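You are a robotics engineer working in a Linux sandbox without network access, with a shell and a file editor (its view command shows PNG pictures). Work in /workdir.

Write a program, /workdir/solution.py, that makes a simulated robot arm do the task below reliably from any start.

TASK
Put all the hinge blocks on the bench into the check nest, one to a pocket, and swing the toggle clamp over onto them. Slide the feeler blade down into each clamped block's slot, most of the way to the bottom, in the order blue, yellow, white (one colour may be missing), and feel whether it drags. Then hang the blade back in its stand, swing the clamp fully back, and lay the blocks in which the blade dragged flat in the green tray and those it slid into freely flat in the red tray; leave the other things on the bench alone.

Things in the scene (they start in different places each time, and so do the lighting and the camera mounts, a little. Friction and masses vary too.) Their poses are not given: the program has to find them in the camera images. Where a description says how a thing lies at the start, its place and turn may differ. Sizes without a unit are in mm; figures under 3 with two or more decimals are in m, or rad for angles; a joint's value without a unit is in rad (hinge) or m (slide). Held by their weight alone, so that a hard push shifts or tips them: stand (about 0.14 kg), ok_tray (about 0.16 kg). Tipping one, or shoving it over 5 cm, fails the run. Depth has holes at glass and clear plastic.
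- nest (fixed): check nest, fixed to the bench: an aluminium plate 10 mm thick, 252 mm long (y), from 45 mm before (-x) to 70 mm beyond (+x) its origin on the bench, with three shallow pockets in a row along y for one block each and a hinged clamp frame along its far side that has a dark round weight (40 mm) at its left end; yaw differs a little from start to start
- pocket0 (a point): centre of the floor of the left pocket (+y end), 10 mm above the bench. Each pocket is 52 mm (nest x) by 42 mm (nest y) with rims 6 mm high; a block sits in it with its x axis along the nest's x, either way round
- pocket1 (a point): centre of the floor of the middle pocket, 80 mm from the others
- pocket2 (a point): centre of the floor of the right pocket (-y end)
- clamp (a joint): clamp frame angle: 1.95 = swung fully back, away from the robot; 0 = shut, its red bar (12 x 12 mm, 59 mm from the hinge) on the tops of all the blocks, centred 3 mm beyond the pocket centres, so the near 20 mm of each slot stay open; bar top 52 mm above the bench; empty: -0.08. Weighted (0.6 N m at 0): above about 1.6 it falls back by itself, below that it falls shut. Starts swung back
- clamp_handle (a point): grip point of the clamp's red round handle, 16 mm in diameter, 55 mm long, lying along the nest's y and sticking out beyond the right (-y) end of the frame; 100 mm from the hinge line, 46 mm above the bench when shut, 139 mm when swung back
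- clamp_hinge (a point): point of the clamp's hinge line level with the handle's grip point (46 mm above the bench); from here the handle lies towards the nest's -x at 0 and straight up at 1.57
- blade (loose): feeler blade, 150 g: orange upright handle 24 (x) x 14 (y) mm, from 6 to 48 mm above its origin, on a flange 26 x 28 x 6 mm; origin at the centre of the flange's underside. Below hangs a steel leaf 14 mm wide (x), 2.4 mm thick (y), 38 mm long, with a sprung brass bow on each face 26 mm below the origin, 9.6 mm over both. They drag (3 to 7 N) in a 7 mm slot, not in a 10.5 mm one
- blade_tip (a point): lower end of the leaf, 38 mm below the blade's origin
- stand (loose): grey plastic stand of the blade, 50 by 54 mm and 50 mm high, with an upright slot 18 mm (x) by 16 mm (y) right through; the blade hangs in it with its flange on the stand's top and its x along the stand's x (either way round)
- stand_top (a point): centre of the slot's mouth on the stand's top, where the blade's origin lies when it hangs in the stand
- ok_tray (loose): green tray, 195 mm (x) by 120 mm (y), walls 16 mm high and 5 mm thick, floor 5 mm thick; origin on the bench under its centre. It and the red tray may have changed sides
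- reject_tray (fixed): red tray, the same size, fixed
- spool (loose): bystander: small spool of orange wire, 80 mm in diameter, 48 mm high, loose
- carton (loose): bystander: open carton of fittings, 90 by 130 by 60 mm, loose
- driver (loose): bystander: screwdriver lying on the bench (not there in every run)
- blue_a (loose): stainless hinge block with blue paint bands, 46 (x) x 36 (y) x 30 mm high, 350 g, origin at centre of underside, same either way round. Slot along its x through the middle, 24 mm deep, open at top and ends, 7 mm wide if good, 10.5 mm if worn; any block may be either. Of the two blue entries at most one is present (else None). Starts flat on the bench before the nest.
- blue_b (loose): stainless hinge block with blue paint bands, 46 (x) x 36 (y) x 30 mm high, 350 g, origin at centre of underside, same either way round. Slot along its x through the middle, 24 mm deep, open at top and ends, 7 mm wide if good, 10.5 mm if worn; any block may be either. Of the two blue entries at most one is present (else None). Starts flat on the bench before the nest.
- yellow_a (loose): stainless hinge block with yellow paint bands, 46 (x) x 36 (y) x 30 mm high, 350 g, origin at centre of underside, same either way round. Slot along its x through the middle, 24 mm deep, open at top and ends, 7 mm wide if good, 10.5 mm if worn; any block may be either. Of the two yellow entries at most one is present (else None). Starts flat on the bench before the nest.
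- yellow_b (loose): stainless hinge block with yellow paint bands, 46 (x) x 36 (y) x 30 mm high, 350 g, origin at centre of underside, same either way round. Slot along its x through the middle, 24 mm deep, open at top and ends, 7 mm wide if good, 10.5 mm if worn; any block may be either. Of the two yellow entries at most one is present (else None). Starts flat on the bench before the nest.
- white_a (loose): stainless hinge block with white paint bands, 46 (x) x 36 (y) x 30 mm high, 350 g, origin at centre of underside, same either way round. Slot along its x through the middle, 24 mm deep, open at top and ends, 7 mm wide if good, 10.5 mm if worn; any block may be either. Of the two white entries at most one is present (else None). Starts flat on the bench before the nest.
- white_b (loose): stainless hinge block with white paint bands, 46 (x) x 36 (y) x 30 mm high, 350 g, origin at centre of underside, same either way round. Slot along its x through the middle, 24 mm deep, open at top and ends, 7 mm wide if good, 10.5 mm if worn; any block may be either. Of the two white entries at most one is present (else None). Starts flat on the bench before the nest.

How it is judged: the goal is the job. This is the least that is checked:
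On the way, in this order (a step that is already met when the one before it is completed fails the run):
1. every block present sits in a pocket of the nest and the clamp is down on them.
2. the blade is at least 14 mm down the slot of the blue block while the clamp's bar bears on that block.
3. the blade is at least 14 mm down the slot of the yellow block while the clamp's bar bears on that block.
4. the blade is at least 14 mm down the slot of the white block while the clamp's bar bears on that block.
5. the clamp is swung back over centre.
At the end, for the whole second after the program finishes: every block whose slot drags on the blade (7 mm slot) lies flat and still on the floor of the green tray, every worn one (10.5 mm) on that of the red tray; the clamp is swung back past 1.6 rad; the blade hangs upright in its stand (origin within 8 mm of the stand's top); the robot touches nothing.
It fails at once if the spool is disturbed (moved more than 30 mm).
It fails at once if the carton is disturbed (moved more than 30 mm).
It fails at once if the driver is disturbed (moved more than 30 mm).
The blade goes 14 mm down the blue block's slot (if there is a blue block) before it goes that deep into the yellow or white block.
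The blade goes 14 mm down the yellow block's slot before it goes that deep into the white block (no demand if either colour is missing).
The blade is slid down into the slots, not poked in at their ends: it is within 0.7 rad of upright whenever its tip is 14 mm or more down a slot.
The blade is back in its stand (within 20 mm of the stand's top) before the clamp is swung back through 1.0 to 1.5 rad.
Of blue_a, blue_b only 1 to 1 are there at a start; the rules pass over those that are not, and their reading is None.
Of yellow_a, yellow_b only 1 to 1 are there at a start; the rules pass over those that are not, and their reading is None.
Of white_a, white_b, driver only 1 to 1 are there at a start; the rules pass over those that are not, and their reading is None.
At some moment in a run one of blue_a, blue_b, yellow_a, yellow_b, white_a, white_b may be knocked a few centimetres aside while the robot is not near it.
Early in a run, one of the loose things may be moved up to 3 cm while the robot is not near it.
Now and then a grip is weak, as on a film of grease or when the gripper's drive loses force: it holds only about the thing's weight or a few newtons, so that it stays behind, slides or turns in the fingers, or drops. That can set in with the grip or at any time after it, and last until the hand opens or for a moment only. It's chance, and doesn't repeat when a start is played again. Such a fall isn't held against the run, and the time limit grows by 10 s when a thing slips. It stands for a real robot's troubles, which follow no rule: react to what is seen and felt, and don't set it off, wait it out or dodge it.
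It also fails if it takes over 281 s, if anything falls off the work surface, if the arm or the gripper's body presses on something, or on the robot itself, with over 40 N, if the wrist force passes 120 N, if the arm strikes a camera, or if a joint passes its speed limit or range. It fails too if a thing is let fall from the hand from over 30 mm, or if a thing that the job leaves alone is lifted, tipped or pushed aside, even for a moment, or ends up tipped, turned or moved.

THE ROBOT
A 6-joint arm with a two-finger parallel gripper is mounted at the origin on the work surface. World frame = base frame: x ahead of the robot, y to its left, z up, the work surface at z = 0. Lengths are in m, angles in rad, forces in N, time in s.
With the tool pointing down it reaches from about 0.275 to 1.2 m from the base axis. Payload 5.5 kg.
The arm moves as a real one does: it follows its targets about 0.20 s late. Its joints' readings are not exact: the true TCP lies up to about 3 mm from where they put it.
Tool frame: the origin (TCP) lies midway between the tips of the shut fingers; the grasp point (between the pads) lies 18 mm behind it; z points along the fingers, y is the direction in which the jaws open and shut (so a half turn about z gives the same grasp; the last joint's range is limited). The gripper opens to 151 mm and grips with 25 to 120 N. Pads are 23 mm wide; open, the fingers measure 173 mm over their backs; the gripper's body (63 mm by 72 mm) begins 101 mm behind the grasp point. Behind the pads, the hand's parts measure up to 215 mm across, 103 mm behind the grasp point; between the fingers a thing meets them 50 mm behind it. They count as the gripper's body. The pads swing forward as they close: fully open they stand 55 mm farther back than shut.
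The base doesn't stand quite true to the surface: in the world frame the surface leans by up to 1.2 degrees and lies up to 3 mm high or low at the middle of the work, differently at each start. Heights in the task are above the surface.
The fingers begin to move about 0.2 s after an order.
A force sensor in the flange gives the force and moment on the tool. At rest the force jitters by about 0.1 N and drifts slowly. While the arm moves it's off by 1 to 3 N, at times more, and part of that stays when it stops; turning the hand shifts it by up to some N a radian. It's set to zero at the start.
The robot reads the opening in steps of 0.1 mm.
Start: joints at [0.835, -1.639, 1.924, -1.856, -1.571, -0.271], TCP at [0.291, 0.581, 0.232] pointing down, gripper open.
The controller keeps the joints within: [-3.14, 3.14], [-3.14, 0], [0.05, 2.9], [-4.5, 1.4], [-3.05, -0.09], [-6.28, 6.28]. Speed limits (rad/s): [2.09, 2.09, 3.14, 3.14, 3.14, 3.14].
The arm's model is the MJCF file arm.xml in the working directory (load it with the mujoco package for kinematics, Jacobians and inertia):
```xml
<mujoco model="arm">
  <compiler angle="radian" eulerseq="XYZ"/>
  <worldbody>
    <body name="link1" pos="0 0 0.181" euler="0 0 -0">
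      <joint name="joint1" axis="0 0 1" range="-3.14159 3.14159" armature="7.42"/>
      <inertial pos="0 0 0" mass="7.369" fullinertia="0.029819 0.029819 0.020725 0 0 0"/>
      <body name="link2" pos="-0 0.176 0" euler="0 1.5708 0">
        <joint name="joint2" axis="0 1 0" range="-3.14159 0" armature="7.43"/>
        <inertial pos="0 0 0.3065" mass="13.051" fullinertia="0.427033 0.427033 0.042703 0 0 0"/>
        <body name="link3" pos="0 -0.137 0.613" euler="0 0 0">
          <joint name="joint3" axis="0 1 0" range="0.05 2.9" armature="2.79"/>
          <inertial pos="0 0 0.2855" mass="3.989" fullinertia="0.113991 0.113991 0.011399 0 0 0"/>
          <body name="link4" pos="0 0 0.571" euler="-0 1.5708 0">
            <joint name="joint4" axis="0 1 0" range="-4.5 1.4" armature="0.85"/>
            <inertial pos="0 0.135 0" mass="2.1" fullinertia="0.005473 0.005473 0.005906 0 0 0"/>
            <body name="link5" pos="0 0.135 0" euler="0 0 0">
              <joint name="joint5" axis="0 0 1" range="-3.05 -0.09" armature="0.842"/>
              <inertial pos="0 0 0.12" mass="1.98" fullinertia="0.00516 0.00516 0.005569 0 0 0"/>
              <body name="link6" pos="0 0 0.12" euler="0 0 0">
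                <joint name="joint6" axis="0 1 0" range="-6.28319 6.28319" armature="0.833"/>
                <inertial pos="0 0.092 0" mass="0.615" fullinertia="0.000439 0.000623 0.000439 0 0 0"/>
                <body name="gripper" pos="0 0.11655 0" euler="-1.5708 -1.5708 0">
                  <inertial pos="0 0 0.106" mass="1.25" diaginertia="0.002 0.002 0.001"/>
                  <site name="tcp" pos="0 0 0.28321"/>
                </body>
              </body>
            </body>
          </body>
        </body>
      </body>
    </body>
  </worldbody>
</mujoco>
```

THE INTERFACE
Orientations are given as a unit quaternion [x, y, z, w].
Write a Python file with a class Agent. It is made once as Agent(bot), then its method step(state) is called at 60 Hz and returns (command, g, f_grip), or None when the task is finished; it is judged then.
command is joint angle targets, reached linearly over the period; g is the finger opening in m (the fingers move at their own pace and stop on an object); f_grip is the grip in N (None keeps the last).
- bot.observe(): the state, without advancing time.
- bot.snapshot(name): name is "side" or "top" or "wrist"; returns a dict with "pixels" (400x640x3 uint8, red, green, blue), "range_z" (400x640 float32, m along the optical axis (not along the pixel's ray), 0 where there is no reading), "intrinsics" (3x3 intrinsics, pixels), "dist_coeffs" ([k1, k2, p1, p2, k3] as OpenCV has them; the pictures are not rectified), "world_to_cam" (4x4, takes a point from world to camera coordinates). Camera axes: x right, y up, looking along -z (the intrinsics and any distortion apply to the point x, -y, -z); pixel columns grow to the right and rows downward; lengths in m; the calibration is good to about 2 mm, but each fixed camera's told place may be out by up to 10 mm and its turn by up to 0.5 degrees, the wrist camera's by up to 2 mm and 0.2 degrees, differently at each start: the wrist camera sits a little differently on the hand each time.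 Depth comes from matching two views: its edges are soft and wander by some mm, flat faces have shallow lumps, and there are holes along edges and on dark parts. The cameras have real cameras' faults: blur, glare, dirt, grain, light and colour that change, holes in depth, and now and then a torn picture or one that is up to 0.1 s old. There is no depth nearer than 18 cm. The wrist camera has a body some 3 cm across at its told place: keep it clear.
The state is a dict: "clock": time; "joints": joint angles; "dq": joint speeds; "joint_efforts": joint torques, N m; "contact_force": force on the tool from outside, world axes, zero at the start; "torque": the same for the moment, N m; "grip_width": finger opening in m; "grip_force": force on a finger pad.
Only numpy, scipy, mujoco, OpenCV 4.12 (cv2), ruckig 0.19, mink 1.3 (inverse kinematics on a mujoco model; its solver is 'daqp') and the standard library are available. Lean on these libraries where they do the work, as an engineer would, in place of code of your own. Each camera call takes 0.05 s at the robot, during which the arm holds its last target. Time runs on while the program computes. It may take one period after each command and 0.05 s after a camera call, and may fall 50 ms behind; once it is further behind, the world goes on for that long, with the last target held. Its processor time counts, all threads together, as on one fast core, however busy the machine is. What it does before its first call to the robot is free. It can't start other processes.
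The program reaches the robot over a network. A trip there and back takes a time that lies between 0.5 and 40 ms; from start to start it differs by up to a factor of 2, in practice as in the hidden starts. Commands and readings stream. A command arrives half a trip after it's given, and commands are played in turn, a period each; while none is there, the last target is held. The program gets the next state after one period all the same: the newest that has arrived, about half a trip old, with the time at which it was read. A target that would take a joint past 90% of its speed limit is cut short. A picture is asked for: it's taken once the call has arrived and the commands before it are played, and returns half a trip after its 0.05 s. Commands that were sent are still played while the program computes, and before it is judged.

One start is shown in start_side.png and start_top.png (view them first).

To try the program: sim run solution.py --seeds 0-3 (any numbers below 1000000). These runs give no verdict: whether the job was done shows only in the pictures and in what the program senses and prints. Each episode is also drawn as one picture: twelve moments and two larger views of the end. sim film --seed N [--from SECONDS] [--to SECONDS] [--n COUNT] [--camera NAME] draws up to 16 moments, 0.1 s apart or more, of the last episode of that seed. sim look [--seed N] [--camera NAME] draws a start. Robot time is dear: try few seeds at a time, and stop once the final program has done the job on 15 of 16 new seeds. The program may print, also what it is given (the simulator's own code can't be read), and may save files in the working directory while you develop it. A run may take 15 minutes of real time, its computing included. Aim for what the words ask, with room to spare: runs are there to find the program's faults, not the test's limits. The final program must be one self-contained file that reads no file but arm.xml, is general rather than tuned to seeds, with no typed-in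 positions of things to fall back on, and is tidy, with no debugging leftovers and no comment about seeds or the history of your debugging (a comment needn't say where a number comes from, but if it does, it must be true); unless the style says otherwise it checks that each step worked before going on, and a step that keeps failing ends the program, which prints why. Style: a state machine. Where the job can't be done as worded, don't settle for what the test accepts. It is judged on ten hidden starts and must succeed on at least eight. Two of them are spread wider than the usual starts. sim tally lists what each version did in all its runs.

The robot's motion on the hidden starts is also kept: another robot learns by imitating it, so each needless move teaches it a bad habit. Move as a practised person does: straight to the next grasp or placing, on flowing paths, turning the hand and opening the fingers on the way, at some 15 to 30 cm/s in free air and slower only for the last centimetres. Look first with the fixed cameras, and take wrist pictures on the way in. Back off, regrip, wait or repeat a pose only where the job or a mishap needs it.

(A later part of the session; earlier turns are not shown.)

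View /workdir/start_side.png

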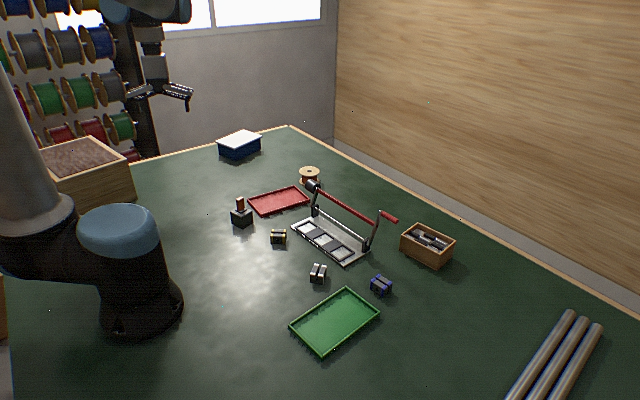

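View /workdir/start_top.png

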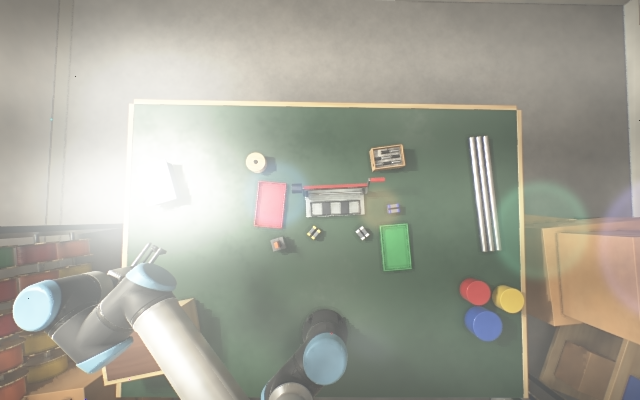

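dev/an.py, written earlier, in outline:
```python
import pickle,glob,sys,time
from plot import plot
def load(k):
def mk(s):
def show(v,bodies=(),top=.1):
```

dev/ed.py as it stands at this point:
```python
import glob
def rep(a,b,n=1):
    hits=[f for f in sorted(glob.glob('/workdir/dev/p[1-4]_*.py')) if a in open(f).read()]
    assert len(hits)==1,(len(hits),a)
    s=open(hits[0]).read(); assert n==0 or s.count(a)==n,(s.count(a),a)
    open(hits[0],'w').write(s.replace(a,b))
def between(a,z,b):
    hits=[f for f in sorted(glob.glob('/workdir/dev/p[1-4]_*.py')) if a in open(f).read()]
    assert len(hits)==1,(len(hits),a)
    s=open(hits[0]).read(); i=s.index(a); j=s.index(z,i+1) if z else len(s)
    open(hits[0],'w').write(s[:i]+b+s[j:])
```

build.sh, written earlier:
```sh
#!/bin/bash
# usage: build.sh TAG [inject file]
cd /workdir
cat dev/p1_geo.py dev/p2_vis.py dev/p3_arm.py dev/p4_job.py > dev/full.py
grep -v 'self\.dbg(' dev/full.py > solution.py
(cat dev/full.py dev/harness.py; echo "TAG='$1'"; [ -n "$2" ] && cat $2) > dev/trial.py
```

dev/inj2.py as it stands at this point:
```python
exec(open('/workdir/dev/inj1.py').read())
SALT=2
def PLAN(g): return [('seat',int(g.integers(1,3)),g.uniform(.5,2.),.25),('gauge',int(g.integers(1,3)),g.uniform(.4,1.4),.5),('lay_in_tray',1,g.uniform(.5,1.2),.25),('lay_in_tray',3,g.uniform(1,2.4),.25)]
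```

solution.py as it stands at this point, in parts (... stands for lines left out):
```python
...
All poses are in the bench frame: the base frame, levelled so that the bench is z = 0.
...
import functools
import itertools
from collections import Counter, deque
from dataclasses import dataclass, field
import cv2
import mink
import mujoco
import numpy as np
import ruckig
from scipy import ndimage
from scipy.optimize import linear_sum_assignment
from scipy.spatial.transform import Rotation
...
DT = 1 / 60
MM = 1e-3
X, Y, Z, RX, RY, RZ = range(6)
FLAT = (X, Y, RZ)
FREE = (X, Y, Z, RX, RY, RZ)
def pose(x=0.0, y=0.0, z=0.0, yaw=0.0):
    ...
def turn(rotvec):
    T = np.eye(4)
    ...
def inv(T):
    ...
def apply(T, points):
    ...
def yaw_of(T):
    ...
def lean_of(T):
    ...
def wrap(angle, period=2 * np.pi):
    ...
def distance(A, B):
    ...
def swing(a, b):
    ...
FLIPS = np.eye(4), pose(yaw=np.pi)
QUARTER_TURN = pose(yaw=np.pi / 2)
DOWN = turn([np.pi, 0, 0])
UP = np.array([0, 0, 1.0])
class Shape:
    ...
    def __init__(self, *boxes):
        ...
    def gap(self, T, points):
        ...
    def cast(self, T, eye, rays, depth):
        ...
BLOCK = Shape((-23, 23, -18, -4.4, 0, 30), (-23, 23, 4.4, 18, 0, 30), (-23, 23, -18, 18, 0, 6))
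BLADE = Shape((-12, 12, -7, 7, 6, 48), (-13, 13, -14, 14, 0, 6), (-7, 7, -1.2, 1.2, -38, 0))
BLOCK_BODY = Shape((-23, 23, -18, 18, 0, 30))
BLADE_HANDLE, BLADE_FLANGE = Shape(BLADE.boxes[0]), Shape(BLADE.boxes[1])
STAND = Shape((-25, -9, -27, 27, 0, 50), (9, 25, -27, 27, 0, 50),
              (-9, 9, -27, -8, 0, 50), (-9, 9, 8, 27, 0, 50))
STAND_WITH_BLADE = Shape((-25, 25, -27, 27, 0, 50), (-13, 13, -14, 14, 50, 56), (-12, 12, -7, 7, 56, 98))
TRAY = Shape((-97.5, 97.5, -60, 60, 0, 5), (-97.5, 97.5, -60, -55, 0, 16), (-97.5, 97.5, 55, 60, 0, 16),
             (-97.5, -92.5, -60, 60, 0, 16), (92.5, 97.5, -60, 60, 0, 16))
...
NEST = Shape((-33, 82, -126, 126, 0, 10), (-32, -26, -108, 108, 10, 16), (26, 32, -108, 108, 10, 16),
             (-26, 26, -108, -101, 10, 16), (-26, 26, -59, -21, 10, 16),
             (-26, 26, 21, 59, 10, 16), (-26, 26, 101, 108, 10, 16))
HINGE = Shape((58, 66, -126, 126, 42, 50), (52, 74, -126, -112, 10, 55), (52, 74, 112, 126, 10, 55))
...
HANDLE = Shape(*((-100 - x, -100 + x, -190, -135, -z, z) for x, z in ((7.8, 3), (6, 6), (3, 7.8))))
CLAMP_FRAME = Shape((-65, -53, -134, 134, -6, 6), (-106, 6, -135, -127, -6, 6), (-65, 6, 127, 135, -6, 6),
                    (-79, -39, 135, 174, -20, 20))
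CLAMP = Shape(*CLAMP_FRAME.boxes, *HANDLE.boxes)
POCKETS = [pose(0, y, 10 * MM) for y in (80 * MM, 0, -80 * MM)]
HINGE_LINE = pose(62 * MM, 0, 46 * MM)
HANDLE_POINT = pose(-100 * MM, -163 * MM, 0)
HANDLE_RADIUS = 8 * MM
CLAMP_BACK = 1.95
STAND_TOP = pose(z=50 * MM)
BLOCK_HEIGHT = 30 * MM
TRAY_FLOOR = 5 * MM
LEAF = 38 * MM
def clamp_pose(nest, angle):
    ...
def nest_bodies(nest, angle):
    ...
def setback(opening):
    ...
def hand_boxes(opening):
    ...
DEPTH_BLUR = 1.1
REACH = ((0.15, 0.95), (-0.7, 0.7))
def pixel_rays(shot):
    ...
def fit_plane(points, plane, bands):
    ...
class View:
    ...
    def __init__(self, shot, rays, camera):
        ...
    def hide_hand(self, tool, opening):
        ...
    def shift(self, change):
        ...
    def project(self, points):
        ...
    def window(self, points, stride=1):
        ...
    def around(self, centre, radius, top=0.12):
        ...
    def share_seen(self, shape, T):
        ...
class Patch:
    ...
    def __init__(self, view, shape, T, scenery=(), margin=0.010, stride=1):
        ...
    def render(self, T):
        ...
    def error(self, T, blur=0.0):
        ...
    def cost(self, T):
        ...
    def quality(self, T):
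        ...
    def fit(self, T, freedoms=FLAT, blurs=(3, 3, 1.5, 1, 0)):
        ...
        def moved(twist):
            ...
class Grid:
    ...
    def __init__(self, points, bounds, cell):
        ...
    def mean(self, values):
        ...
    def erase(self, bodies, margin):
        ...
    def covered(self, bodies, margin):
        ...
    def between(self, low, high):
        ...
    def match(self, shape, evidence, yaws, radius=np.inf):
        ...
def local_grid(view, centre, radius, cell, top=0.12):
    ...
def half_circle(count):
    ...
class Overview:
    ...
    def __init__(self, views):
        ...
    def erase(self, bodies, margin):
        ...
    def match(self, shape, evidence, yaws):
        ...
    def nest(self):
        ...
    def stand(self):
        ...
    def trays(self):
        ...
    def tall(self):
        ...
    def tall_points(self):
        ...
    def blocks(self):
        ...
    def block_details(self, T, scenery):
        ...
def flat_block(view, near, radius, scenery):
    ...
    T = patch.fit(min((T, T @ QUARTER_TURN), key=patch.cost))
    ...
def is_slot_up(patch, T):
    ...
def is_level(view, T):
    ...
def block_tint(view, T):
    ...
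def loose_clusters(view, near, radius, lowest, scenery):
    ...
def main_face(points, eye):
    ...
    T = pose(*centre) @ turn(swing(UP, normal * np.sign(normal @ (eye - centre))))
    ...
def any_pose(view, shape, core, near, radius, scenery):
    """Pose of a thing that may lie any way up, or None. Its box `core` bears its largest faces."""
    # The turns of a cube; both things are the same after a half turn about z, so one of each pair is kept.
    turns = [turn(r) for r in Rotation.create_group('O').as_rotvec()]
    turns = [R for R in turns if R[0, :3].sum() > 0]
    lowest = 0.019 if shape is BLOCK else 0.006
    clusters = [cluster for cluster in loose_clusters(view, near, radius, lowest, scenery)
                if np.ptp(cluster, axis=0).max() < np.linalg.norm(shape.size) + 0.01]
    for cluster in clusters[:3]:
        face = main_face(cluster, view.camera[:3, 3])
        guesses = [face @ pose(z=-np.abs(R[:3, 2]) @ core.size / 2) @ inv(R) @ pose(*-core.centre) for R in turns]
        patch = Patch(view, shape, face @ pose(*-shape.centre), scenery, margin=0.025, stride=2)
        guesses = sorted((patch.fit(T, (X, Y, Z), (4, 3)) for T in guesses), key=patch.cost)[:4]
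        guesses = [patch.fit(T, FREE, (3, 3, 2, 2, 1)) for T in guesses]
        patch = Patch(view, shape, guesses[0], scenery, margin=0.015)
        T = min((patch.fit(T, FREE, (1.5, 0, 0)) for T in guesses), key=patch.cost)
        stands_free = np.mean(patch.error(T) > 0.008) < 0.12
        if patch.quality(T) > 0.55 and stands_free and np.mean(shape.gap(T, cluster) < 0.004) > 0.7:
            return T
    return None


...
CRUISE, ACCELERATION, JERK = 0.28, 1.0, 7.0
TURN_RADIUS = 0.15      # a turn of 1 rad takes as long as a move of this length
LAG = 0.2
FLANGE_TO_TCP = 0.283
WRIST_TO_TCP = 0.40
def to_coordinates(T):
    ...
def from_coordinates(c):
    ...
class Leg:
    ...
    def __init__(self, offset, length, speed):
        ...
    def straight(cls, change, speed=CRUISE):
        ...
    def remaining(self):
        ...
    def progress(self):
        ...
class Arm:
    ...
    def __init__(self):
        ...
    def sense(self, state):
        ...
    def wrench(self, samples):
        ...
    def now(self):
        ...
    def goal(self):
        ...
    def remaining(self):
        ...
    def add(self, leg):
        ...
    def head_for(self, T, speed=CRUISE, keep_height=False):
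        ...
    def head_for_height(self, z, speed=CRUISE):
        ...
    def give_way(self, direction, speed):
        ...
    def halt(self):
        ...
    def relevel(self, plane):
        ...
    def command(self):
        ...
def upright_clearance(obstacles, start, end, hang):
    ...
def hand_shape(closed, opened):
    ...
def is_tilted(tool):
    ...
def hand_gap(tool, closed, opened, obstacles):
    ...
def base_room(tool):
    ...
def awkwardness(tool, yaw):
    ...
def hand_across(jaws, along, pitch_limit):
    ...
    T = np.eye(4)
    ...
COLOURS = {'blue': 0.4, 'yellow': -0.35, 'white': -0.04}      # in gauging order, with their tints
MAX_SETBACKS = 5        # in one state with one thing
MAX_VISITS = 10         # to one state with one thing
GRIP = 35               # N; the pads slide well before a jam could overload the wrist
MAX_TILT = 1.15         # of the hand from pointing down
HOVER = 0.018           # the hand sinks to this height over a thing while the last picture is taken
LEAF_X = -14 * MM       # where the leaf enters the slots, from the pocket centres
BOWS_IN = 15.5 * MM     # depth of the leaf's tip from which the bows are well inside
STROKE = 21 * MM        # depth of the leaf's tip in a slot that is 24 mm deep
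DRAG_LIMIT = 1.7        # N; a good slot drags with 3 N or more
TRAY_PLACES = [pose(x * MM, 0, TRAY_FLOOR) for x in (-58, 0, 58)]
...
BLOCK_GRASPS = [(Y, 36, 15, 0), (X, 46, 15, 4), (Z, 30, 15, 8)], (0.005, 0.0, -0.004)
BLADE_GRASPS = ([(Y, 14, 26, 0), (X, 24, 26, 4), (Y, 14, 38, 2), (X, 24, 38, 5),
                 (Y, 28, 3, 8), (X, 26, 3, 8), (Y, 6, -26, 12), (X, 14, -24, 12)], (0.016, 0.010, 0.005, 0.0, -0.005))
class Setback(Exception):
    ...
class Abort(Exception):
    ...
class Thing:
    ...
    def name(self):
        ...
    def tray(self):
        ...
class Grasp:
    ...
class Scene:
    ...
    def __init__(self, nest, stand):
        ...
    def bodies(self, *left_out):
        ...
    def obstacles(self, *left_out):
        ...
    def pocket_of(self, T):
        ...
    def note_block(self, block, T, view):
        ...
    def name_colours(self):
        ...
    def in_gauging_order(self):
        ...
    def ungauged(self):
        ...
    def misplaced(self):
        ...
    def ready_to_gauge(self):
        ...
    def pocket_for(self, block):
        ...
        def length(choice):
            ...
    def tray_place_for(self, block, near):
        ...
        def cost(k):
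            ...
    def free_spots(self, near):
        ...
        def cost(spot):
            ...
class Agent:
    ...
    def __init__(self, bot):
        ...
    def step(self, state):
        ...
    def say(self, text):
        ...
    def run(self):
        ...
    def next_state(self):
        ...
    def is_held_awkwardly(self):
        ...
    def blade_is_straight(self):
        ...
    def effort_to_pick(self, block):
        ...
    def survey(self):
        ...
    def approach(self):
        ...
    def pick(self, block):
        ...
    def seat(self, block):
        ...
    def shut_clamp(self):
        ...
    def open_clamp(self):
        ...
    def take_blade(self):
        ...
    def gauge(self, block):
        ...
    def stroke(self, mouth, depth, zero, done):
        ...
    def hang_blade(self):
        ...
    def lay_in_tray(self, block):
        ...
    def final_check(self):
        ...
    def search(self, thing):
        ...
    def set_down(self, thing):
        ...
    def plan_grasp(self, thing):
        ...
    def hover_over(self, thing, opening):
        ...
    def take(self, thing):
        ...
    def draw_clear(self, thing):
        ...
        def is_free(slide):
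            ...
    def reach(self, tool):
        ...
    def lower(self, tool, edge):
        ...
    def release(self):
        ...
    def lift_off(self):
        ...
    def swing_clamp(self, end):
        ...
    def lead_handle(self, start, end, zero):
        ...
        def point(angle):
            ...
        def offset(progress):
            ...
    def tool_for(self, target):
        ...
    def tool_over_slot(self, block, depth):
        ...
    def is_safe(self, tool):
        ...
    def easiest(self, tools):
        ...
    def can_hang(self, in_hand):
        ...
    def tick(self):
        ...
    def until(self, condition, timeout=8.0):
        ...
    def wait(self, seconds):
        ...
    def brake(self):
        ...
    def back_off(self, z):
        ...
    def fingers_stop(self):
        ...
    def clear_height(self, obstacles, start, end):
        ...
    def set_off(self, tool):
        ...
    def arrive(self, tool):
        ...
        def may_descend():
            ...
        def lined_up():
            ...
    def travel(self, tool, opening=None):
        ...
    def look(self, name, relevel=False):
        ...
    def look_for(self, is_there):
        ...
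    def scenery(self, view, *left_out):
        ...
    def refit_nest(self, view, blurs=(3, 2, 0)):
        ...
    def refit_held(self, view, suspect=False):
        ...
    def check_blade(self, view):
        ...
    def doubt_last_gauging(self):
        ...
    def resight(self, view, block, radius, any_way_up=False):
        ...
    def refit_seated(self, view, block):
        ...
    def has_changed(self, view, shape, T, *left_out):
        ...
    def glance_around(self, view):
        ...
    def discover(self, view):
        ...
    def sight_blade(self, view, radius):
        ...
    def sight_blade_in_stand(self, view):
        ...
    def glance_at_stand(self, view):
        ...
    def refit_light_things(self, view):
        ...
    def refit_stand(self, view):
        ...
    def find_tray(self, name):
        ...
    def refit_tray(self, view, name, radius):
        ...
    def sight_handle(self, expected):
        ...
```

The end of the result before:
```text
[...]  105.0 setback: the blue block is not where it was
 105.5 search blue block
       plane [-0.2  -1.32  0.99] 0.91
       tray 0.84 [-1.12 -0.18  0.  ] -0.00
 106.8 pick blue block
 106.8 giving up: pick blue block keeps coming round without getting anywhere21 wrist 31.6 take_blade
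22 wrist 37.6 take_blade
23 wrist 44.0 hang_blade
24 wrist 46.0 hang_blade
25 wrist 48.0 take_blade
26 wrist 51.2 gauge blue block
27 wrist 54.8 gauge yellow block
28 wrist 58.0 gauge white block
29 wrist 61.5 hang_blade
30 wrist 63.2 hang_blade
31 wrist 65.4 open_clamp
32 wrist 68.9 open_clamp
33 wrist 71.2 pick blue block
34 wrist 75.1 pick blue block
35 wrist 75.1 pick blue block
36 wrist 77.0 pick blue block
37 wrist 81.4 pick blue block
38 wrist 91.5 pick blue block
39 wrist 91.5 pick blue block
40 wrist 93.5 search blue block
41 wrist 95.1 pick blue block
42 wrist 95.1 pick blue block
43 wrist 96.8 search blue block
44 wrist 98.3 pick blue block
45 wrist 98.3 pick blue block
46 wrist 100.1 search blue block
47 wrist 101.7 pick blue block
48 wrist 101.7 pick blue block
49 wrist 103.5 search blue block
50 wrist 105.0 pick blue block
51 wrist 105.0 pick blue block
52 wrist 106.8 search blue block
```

```bash
cd /workdir; export OPENBLAS_NUM_THREADS=1; python dev/an.py l_6299 s 37 38 40 41
```

View /workdir/pics/a.png

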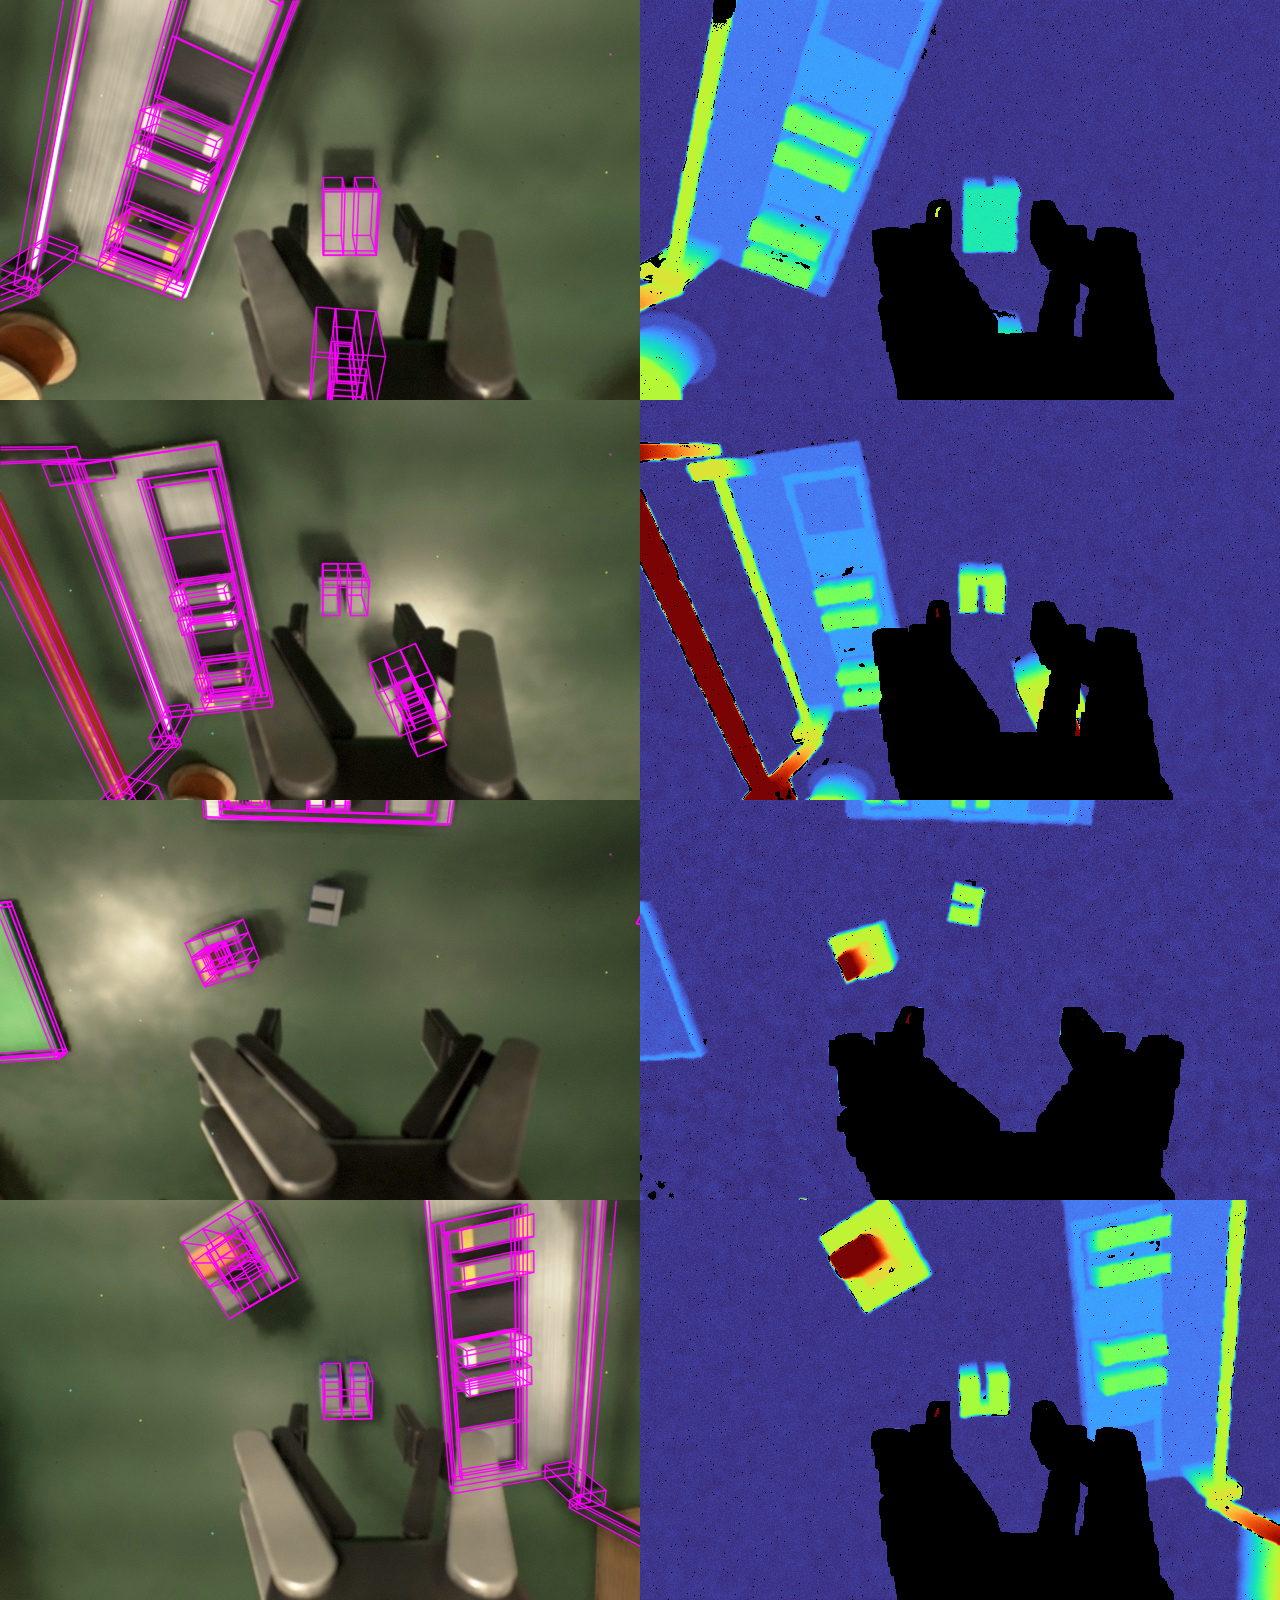

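```bash
cd /workdir; cat > dev/t21.py <<'EOF'
import sys; sys.argv=['x']; sys.path.insert(0,'/workdir/dev')
from an import *
shots,log,lines=load('l_6299')
for i in (38,39,41,42,44):
    s=shots[i]; v=mk(s)
    B=[(Shape(*b),T) for b,T in s['bodies']]
    k=max(range(len(B)),key=lambda k: lean_of(B[k][1]) if B[k][0].boxes==BLOCK.boxes else -1)
    near=B.pop(k)[1]
    print(i,'flat',flat_block(v,near,.045,B) is not None, 'any',any_pose(v,BLOCK,BLOCK_BODY,near,.085,B) is not None)
    cl=loose_clusters(v,near,.085,.019,B); print([(len(c),np.ptp(c,axis=0)*1e3) for c in cl])
    shape=BLOCK;core=BLOCK_BODY;scenery=B;view=v
    turns = [turn(r) for r in Rotation.create_group('O').as_rotvec()]
    turns = [R for R in turns if R[0, :3].sum() > 0]
    cluster=cl[0]
    face = main_face(cluster, view.camera[:3, 3])
    guesses = [face @ pose(z=-np.abs(R[:3, 2]) @ core.size / 2) @ inv(R) @ pose(*-core.centre) for R in turns]
    patch = Patch(view, shape, face @ pose(*-shape.centre), scenery, margin=0.025, stride=2)
    guesses = sorted((patch.fit(T, (X, Y, Z), (4, 3)) for T in guesses), key=patch.cost)
    print([('%.2f'%patch.cost(T),np.round(T[2,:3])) for T in guesses])
    guesses = [patch.fit(T, FREE, (3, 3, 2, 2, 1)) for T in guesses[:4]]
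    patch = Patch(view, shape, guesses[0], scenery, margin=0.015)
    T = min((patch.fit(T, FREE, (1.5, 0, 0)) for T in guesses), key=patch.cost)
    print(T[2],np.mean(patch.error(T) > 0.008),patch.quality(T),np.mean(shape.gap(T, cluster) < 0.004),patch.quality(near))
EOF
OPENBLAS_NUM_THREADS=1 python dev/t21.py
```

```text
38 flat False any False
[(1380, array([ 46.92,  38.22, 103.9 ], dtype=float32))]
[('4.33', array([ 1., -0., -0.])), ('5.19', array([1., 0., 0.])), ('6.52', array([ 1., -0.,  0.])), ('6.53', array([ 1.,  0., -0.])), ('6.90', array([ 0.,  1., -0.])), ('7.11', array([-0.,  1., -0.])), ('7.15', array([-0.,  0.,  1.])), ('7.42', array([-0., -0., -1.])), ('7.46', array([ 0., -1.,  0.])), ('7.56', array([0., 0., 1.])), ('7.74', array([-0., -1.,  0.])), ('8.05', array([ 0., -0., -1.]))]
[1.   0.02 0.01 0.02] 0.02070561017929439 0.8163951 0.991304347826087 0.4052946
39 flat False any False
[(1435, array([48.03, 37.73, 99.89], dtype=float32))]
[('4.60', array([1., 0., 0.])), ('5.14', array([ 1., -0., -0.])), ('6.22', array([-0.,  1.,  0.])), ('6.53', array([-0., -1., -0.])), ('6.58', array([ 1., -0.,  0.])), ('6.61', array([ 1.,  0., -0.])), ('7.21', array([ 0.,  0., -1.])), ('7.39', array([ 0., -0.,  1.])), ('7.47', array([0., 1., 0.])), ('7.70', array([-0., -0.,  1.])), ('8.03', array([ 0., -1., -0.])), ('8.19', array([-0.,  0., -1.]))]
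[1.   0.02 0.02 0.02] 0.03339309726580009 0.7872319 0.9853658536585366 0.40574056
41 flat False any False
[(1577, array([48.65, 34.47, 84.12], dtype=float32))]
[('4.48', array([ 1., -0.,  0.])), ('4.93', array([ 1.,  0., -0.])), ('6.81', array([1., 0., 0.])), ('6.89', array([0., 1., 0.])), ('7.05', array([ 1., -0., -0.])), ('7.35', array([ 0., -1., -0.])), ('7.43', array([0., 0., 1.])), ('7.48', array([ 0., -1.,  0.])), ('8.11', array([ 0.,  1., -0.])), ('8.26', array([ 0., -0.,  1.])), ('8.31', array([ 0., -0., -1.])), ('8.43', array([ 0.,  0., -1.]))]
[ 1.   -0.03  0.    0.02] 0.01984126984126984 0.8112322 0.9835129993658845 0.4283154
42 flat False any False
[(1606, array([48.23, 34.39, 81.22], dtype=float32))]
[('4.62', array([ 1., -0.,  0.])), ('4.79', array([ 1.,  0., -0.])), ('6.84', array([1., 0., 0.])), ('6.88', array([0., 1., 0.])), ('7.04', array([ 1., -0., -0.])), ('7.10', array([ 0., -1., -0.])), ('7.54', array([0., 0., 1.])), ('7.82', array([ 0., -0., -1.])), ('8.17', array([ 0.,  1., -0.])), ('8.33', array([ 0., -0.,  1.])), ('8.50', array([ 0.,  0., -1.])), ('8.56', array([ 0., -1.,  0.]))]
[ 1.   -0.03  0.    0.02] 0.019367991845056064 0.8170907 0.9894146948941469 0.46582162
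44 flat False any False
[(1517, array([49.5 , 33.22, 82.28], dtype=float32))]
[('3.94', array([ 1., -0.,  0.])), ('4.63', array([ 1.,  0., -0.])), ('6.05', array([0., 1., 0.])), ('6.56', array([ 1., -0., -0.])), ('6.78', array([1., 0., 0.])), ('6.99', array([ 0., -1., -0.])), ('7.16', array([ 0.,  1., -0.])), ('7.34', array([ 0., -1.,  0.])), ('7.48', array([0., 0., 1.])), ('7.72', array([ 0., -0., -1.])), ('7.89', array([ 0., -0.,  1.])), ('8.10', array([ 0.,  0., -1.]))]
[ 1.   -0.03 -0.    0.02] 0.016580903373356205 0.7960994 0.985497692814766 0.45414406
```

```bash
cd /workdir/dev; python - <<'EOF'
from ed import *
rep("if np.ptp(cluster, axis=0).max() < np.linalg.norm(shape.size) + 0.01]","if np.diff(np.percentile(cluster, (3, 97), axis=0), axis=0).max() < np.linalg.norm(shape.size)]")
EOF
cd ..; sed -i 's/SALT=2/SALT=3/' dev/inj2.py; dev/build.sh m dev/inj2.py; export OPENBLAS_NUM_THREADS=1; python dev/t21.py | grep flat; sim run dev/trial.py --seeds 30-33 2>&1 | cut -c1-220
```

```text
38 flat False any True
39 flat False any True
41 flat False any True
42 flat False any True
44 flat False any True
seed 30: ran (152.85 s, 2.58 s of it while the program computed)
  peaks (forces smoothed over 0.04 s; joint_speed as a share of its limit): {'wrist_N': 75.09, 'joint_speed': 0.67}
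  printed:
       0.0 s  survey
    [('seat', 1, 0.5168926644114695, 0.25), ('gauge', 2, 1.3072834105859166, 0.5), ('lay_in_tray', 1, 1.017434543315161, 0.25), ('lay_in_tray', 3, 2.0120360244770117, 0.25)]
       0.4 s  approach
       2.5 s  pick yellow block
       5.2 s  seat yellow block
       6.2 s  setback: the yellow block slipped out of the fingers
       6.5 s  pick yellow block
       7.5 s  the yellow block has moved: looking again from straight above it
       7.5 s  pick yellow block
      11.3 s  set_down yellow block
      13.2 s  setback: the grip on the yellow block is giving way
      13.2 s  set_down yellow block
    log m_7698
      14.6 s  pick yellow block
      17.0 s  set_down yellow block
      18.5 s  pick yellow block
      23.1 s  set_down yellow block
      27.3 s  pick yellow block
      30.7 s  seat yellow block
      34.0 s  pick white block
      36.6 s  seat white block
      39.9 s  pick blue block
      43.0 s  seat blue block
      45.8 s  shut_clamp
      51.2 s  take_blade
      54.4 s  gauge blue block
      58.1 s  blue block: drag 5.2 N, for the green tray
      58.1 s  gauge yellow block
      59.7 s  setback: the grip on the blade is giving way
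      59.7 s  gauge yellow block
      59.8 s  setback: the blade has turned in the fingers
      60.2 s  hang_blade
      63.5 s  take_blade
      65.1 s  gauge yellow block
      66.5 s  setback: the grip on the blade is giving way
      66.5 s  gauge yellow block
      68.8 s  yellow block: drag 5.2 N, for the green tray
      68.8 s  gauge white block
      72.0 s  white block: drag 0.2 N, for the red tray
      72.0 s  hang_blade
      75.0 s  open_clamp
      80.5 s  pick blue block
      84.0 s  lay_in_tray blue block
      85.5 s  setback: the blue block slipped out of the fingers
      85.8 s  pick blue block
      86.8 s  setback: the blue block is not where it was
      87.3 s  search blue block
      88.2 s  pick white block
      90.8 s  lay_in_tray white block
      94.7 s  pick yellow block
      98.2 s  lay_in_tray yellow block
     100.5 s  setback: the grip on the yellow block is giving way
     100.5 s  lay_in_tray yellow block
     100.8 s  setback: the yellow block slipped out of the fingers
     100.8 s  pick yellow block
     101.4 s  pick blue block
     103.7 s  setback: there is no room for the fingers round the blue block
     104.2 s  pick blue block
     109.5 s  set_down blue block
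     114.3 s  pick blue block
     119.8 s  set_down blue block
     123.8 s  pick blue block
     129.3 s  set_down blue block
     133.5 s  pick blue block
     139.4 s  set_down blue block
     143.6 s  pick blue block
     146.4 s  lay_in_tray blue block
     150.4 s  final_check
     151.1 s  finished: yellow block in the green tray, blue block in the green tray, white block in the red tray
    log m_7698
seed 31: ran (54.21 s, 3.69 s of it while the program computed)
  peaks (forces smoothed over 0.04 s; joint_speed as a share of its limit): {'wrist_N': 96.77, 'joint_speed': 0.59}
  printed:
       0.0 s  survey
    [('seat', 2, 0.5401879847223703, 0.25), ('gauge', 2, 0.5745917809045606, 0.5), ('lay_in_tray', 1, 0.8511934695343373, 0.25), ('lay_in_tray', 3, 2.131966389106899, 0.25)]
       0.4 s  approach
       2.3 s  pick blue block
       4.7 s  seat blue block
       7.7 s  pick yellow block
      10.6 s  seat yellow block
      11.7 s  setback: the yellow block slipped out of the fingers
      12.0 s  pick yellow block
      12.7 s  the yellow block has moved: looking again from straight above it
      12.7 s  pick yellow block
      15.0 s  seat yellow block
      15.5 s  setback: the yellow block slipped out of the fingers
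      15.8 s  pick yellow block
      17.7 s  seat yellow block
      20.4 s  pick white block
      23.3 s  setback: the white block is not where it was
    log m_4517
      24.0 s  shut_clamp
      29.6 s  take_blade
      33.6 s  gauge blue block
      37.7 s  blue block: drag 4.9 N, for the green tray
      37.7 s  gauge yellow block
      38.7 s  setback: the grip on the blade is giving way
      38.7 s  gauge yellow block
      39.1 s  setback: the blade slipped out of the fingers
      39.1 s  take_blade
      39.5 s  setback: the blade is not where it was
      39.5 s  search blade
      40.9 s  take_blade
      42.1 s  setback: the blade is not where it was
      42.9 s  search blade
      43.8 s  take_blade
      45.1 s  setback: the blade is not where it was
      45.8 s  search blade
      46.7 s  take_blade
      48.1 s  setback: the blade is not where it was
      48.9 s  search blade
      49.7 s  take_blade
      50.9 s  setback: there is no room for the fingers round the blade
      51.7 s  take_blade
      51.9 s  setback: there is no room for the fingers round the blade
      51.9 s  giving up: take_blade keeps failing: there is no room for the fingers round the blade
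    log m_4517
seed 32: ran (114.92 s, 1.44 s of it while the program computed)
  peaks (forces smoothed over 0.04 s; joint_speed as a share of its limit): {'wrist_N': 61.71, 'joint_speed': 0.62}
  printed:
       0.0 s  survey
    [('seat', 1, 1.4122007408726323, 0.25), ('gauge', 2, 0.9017324825903589, 0.5), ('lay_in_tray', 1, 1.005150522870291, 0.25), ('lay_in_tray', 3, 2.1559253618463945, 0.25)]
       0.4 s  approach
       2.5 s  pick blue block
       4.6 s  seat blue block
       5.1 s  setback: the blue block slipped out of the fingers
       5.4 s  pick blue block
       7.3 s  seat blue block
      10.3 s  pick yellow block
      12.8 s  seat yellow block
      15.5 s  pick white block
      18.3 s  seat white block
    log m_3879
      21.4 s  shut_clamp
      26.9 s  take_blade
      30.4 s  gauge blue block
      34.0 s  blue block: drag 4.8 N, for the green tray
      34.0 s  gauge yellow block
      35.2 s  setback: the grip on the blade is giving way
      35.2 s  gauge yellow block
      35.5 s  setback: the grip on the blade is giving way
      35.5 s  gauge yellow block
      35.8 s  setback: the blade slipped out of the fingers
      35.8 s  take_blade
      40.1 s  gauge yellow block
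      43.5 s  yellow block: drag 0.1 N, for the red tray
      43.5 s  gauge white block
      46.8 s  white block: drag 5.3 N, for the green tray
      46.8 s  hang_blade
      50.5 s  open_clamp
      56.3 s  pick white block
      59.8 s  lay_in_tray white block
      61.4 s  setback: the white block slipped out of the fingers
      61.6 s  pick white block
      62.9 s  the white block has moved: looking again from straight above it
      62.9 s  pick white block
      67.0 s  set_down white block
      69.6 s  pick white block
      71.9 s  set_down white block
      73.8 s  pick white block
      77.9 s  set_down white block
      82.2 s  pick white block
      87.8 s  set_down white block
      92.1 s  pick white block
      95.2 s  lay_in_tray white block
      98.8 s  pick blue block
     102.1 s  lay_in_tray blue block
     104.5 s  setback: the grip on the blue block is giving way
     104.5 s  lay_in_tray blue block
     104.9 s  setback: the blue block slipped out of the fingers
     104.9 s  pick blue block
     105.5 s  pick yellow block
     109.2 s  lay_in_tray yellow block
     112.7 s  final_check
     113.4 s  finished: blue block in the green tray, yellow block in the red tray, white block in the green tray
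    log m_3879
seed 33: ran (103.04 s, 0.75 s of it while the program computed)
  peaks (forces smoothed over 0.04 s; joint_speed as a share of its limit): {'wrist_N': 23.2, 'joint_speed': 0.62}
  printed:
       0.0 s  survey
    [('seat', 2, 0.6092297348956595, 0.25), ('gauge', 1, 0.4105998224584534, 0.5), ('lay_in_tray', 1, 1.0006589346491057, 0.25), ('lay_in_tray', 3, 1.1423216525332802, 0.25)]
       0.4 s  approach
       2.4 s  pick yellow block
       4.6 s  seat yellow block
       7.7 s  pick white block
      10.4 s  seat white block
      11.6 s  setback: the white block slipped out of the fingers
      11.8 s  pick white block
      12.6 s  the white block has moved: looking again from straight above it
      12.6 s  pick white block
      14.7 s  seat white block
      17.5 s  pick blue block
      20.7 s  seat blue block
      23.6 s  shut_clamp
      29.0 s  take_blade
      32.9 s  gauge blue block
      34.1 s  setback: the blade slipped out of the fingers
      34.4 s  take_blade
      35.4 s  setback: the blade is not where it was
      35.9 s  search blade
      36.8 s  take_blade
      39.2 s  gauge blue block
      43.5 s  blue block: drag 5.2 N, for the green tray
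      43.5 s  gauge yellow block
      46.8 s  yellow block: drag 5.3 N, for the green tray
      46.8 s  gauge white block
      49.9 s  white block: drag 0.1 N, for the red tray
      49.9 s  hang_blade
      53.4 s  open_clamp
      59.5 s  pick blue block
      62.9 s  lay_in_tray blue block
      64.5 s  setback: the blue block slipped out of the fingers
      64.8 s  pick blue block
      65.7 s  the blue block has moved: looking again from straight above it
      65.7 s  pick blue block
      67.8 s  lay_in_tray blue block
      71.1 s  pick white block
      74.2 s  lay_in_tray white block
      75.9 s  setback: the white block slipped out of the fingers
      76.2 s  pick white block
      77.2 s  the white block has moved: looking again from straight above it
      77.2 s  pick white block
      83.1 s  set_down white block
      87.8 s  pick white block
      90.9 s  lay_in_tray white block
      93.7 s  pick yellow block
      97.1 s  lay_in_tray yellow block
     100.7 s  final_check
     101.4 s  finished: blue block in the green tray, yellow block in the green tray, white block in the red tray
    log m_2832
seed 30 drawn, picture: /workdir/pics/film_54_30.png
seed 31 drawn, picture: /workdir/pics/film_54_31.png
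seed 32 drawn, picture: /workdir/pics/film_54_32.png
seed 33 drawn, picture: /workdir/pics/film_54_33.png
4 run
```

```bash
cd /workdir; export OPENBLAS_NUM_THREADS=1; sed -n '1,/shut_clamp/p' data/m_4517.txt; python dev/an.py m_4517 l;  python dev/an.py m_4517 c 19 26
```

View /workdir/pics/b.png

```text
   0.0 survey
   0.4 approach
       plane [ 21.96   5.92 -10.22] 0.88
   2.3 pick blue block
       plane [ 1.63  0.75 -1.33] -0.47
   4.7 seat blue block
       plane [ 0.76  0.51 -0.86] -0.36
       held 0.78 1.11 [0.22 0.   9.83] [ 0.  0. 10.] 0.04
       plane [ 3.16  4.05 -2.32] 0.05
   7.7 pick yellow block
       plane [-1.73 -0.37  0.98] 0.24
  10.6 seat yellow block
  11.1 INJECT ('seat', 2, 0.5401879847223703, 0.25) z=41
  11.7 setback: the yellow block slipped out of the fingers
  12.0 pick yellow block
       plane [-0.64 -0.54  0.  ] -0.36
       tray 0.86 [ 7.43 -1.18  0.  ] -0.01
       plane [-0.76 -0.52  0.39] -0.04
  12.7 the yellow block has moved: looking again from straight above it
  12.7 pick yellow block
       plane [-1.16 -0.53  0.74] 0.16
  15.0 seat yellow block
  15.5 setback: the yellow block slipped out of the fingers
  15.8 pick yellow block
       plane [-1.02 -0.67  0.55] 0.05
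       plane [-1.07 -0.46  0.52] -0.01
  17.7 seat yellow block
       plane [-0.13 -0.63 -0.15] -0.26
       held 0.79 0.51 [-0.03  0.   10.7 ] [ 0.  0. 10.] 0.02
       plane [-0.33 -0.55  0.06] -0.16
  20.4 pick white block
       plane [-0.13 -2.14 -1.25] -0.56
       plane [-0.05 -2.26 -0.74] 0.04
       plane [-0.15 -1.98 -0.9 ] -0.29
  23.3 setback: the white block is not where it was
  24.0 shut_clamp
0 wrist 0.0 survey
1 top 0.0 survey
2 side 0.0 survey
3 wrist 2.0 approach
4 wrist 3.5 pick blue block
5 wrist 6.2 seat blue block
6 wrist 7.6 seat blue block
7 wrist 9.4 pick yellow block
8 wrist 12.7 pick yellow block
9 wrist 12.7 pick yellow block
10 wrist 13.9 pick yellow block
11 wrist 16.5 pick yellow block
12 wrist 16.5 pick yellow block
13 wrist 19.1 seat yellow block
14 wrist 20.3 seat yellow block
15 wrist 23.3 pick white block
16 wrist 23.3 pick white block
17 wrist 23.3 pick white block
18 wrist 26.0 shut_clamp
19 wrist 29.6 shut_clamp
20 wrist 32.1 take_blade
21 wrist 35.6 gauge blue block
22 wrist 38.9 gauge yellow block
23 wrist 39.5 take_blade
24 wrist 39.5 take_blade
25 wrist 39.5 take_blade
26 wrist 40.9 search blade
27 wrist 42.1 take_blade
28 wrist 42.1 take_blade
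29 wrist 43.8 search blade
30 wrist 45.1 take_blade
31 wrist 45.1 take_blade
32 wrist 46.7 search blade
33 wrist 48.1 take_blade
34 wrist 48.1 take_blade
35 wrist 49.7 search blade
36 wrist 50.9 take_blade
37 wrist 50.9 take_blade
38 wrist 51.9 take_blade
```

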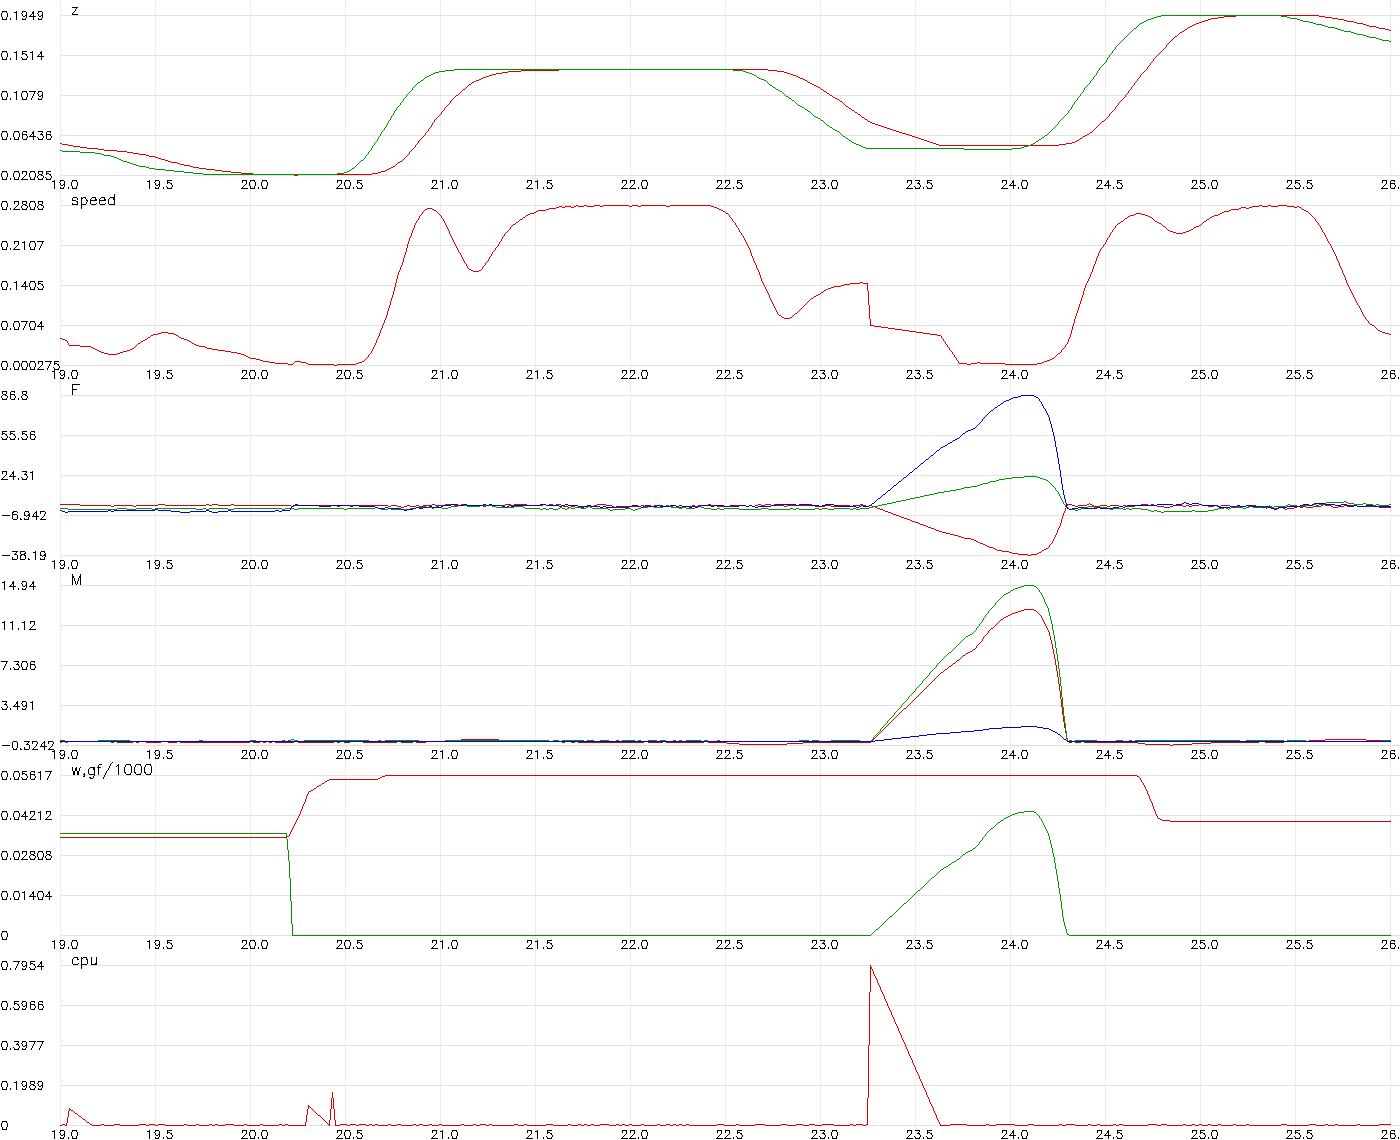

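```bash
cd /workdir; export OPENBLAS_NUM_THREADS=1; python dev/an.py m_4517 s 1 2 3 15
```

View /workdir/pics/a.png

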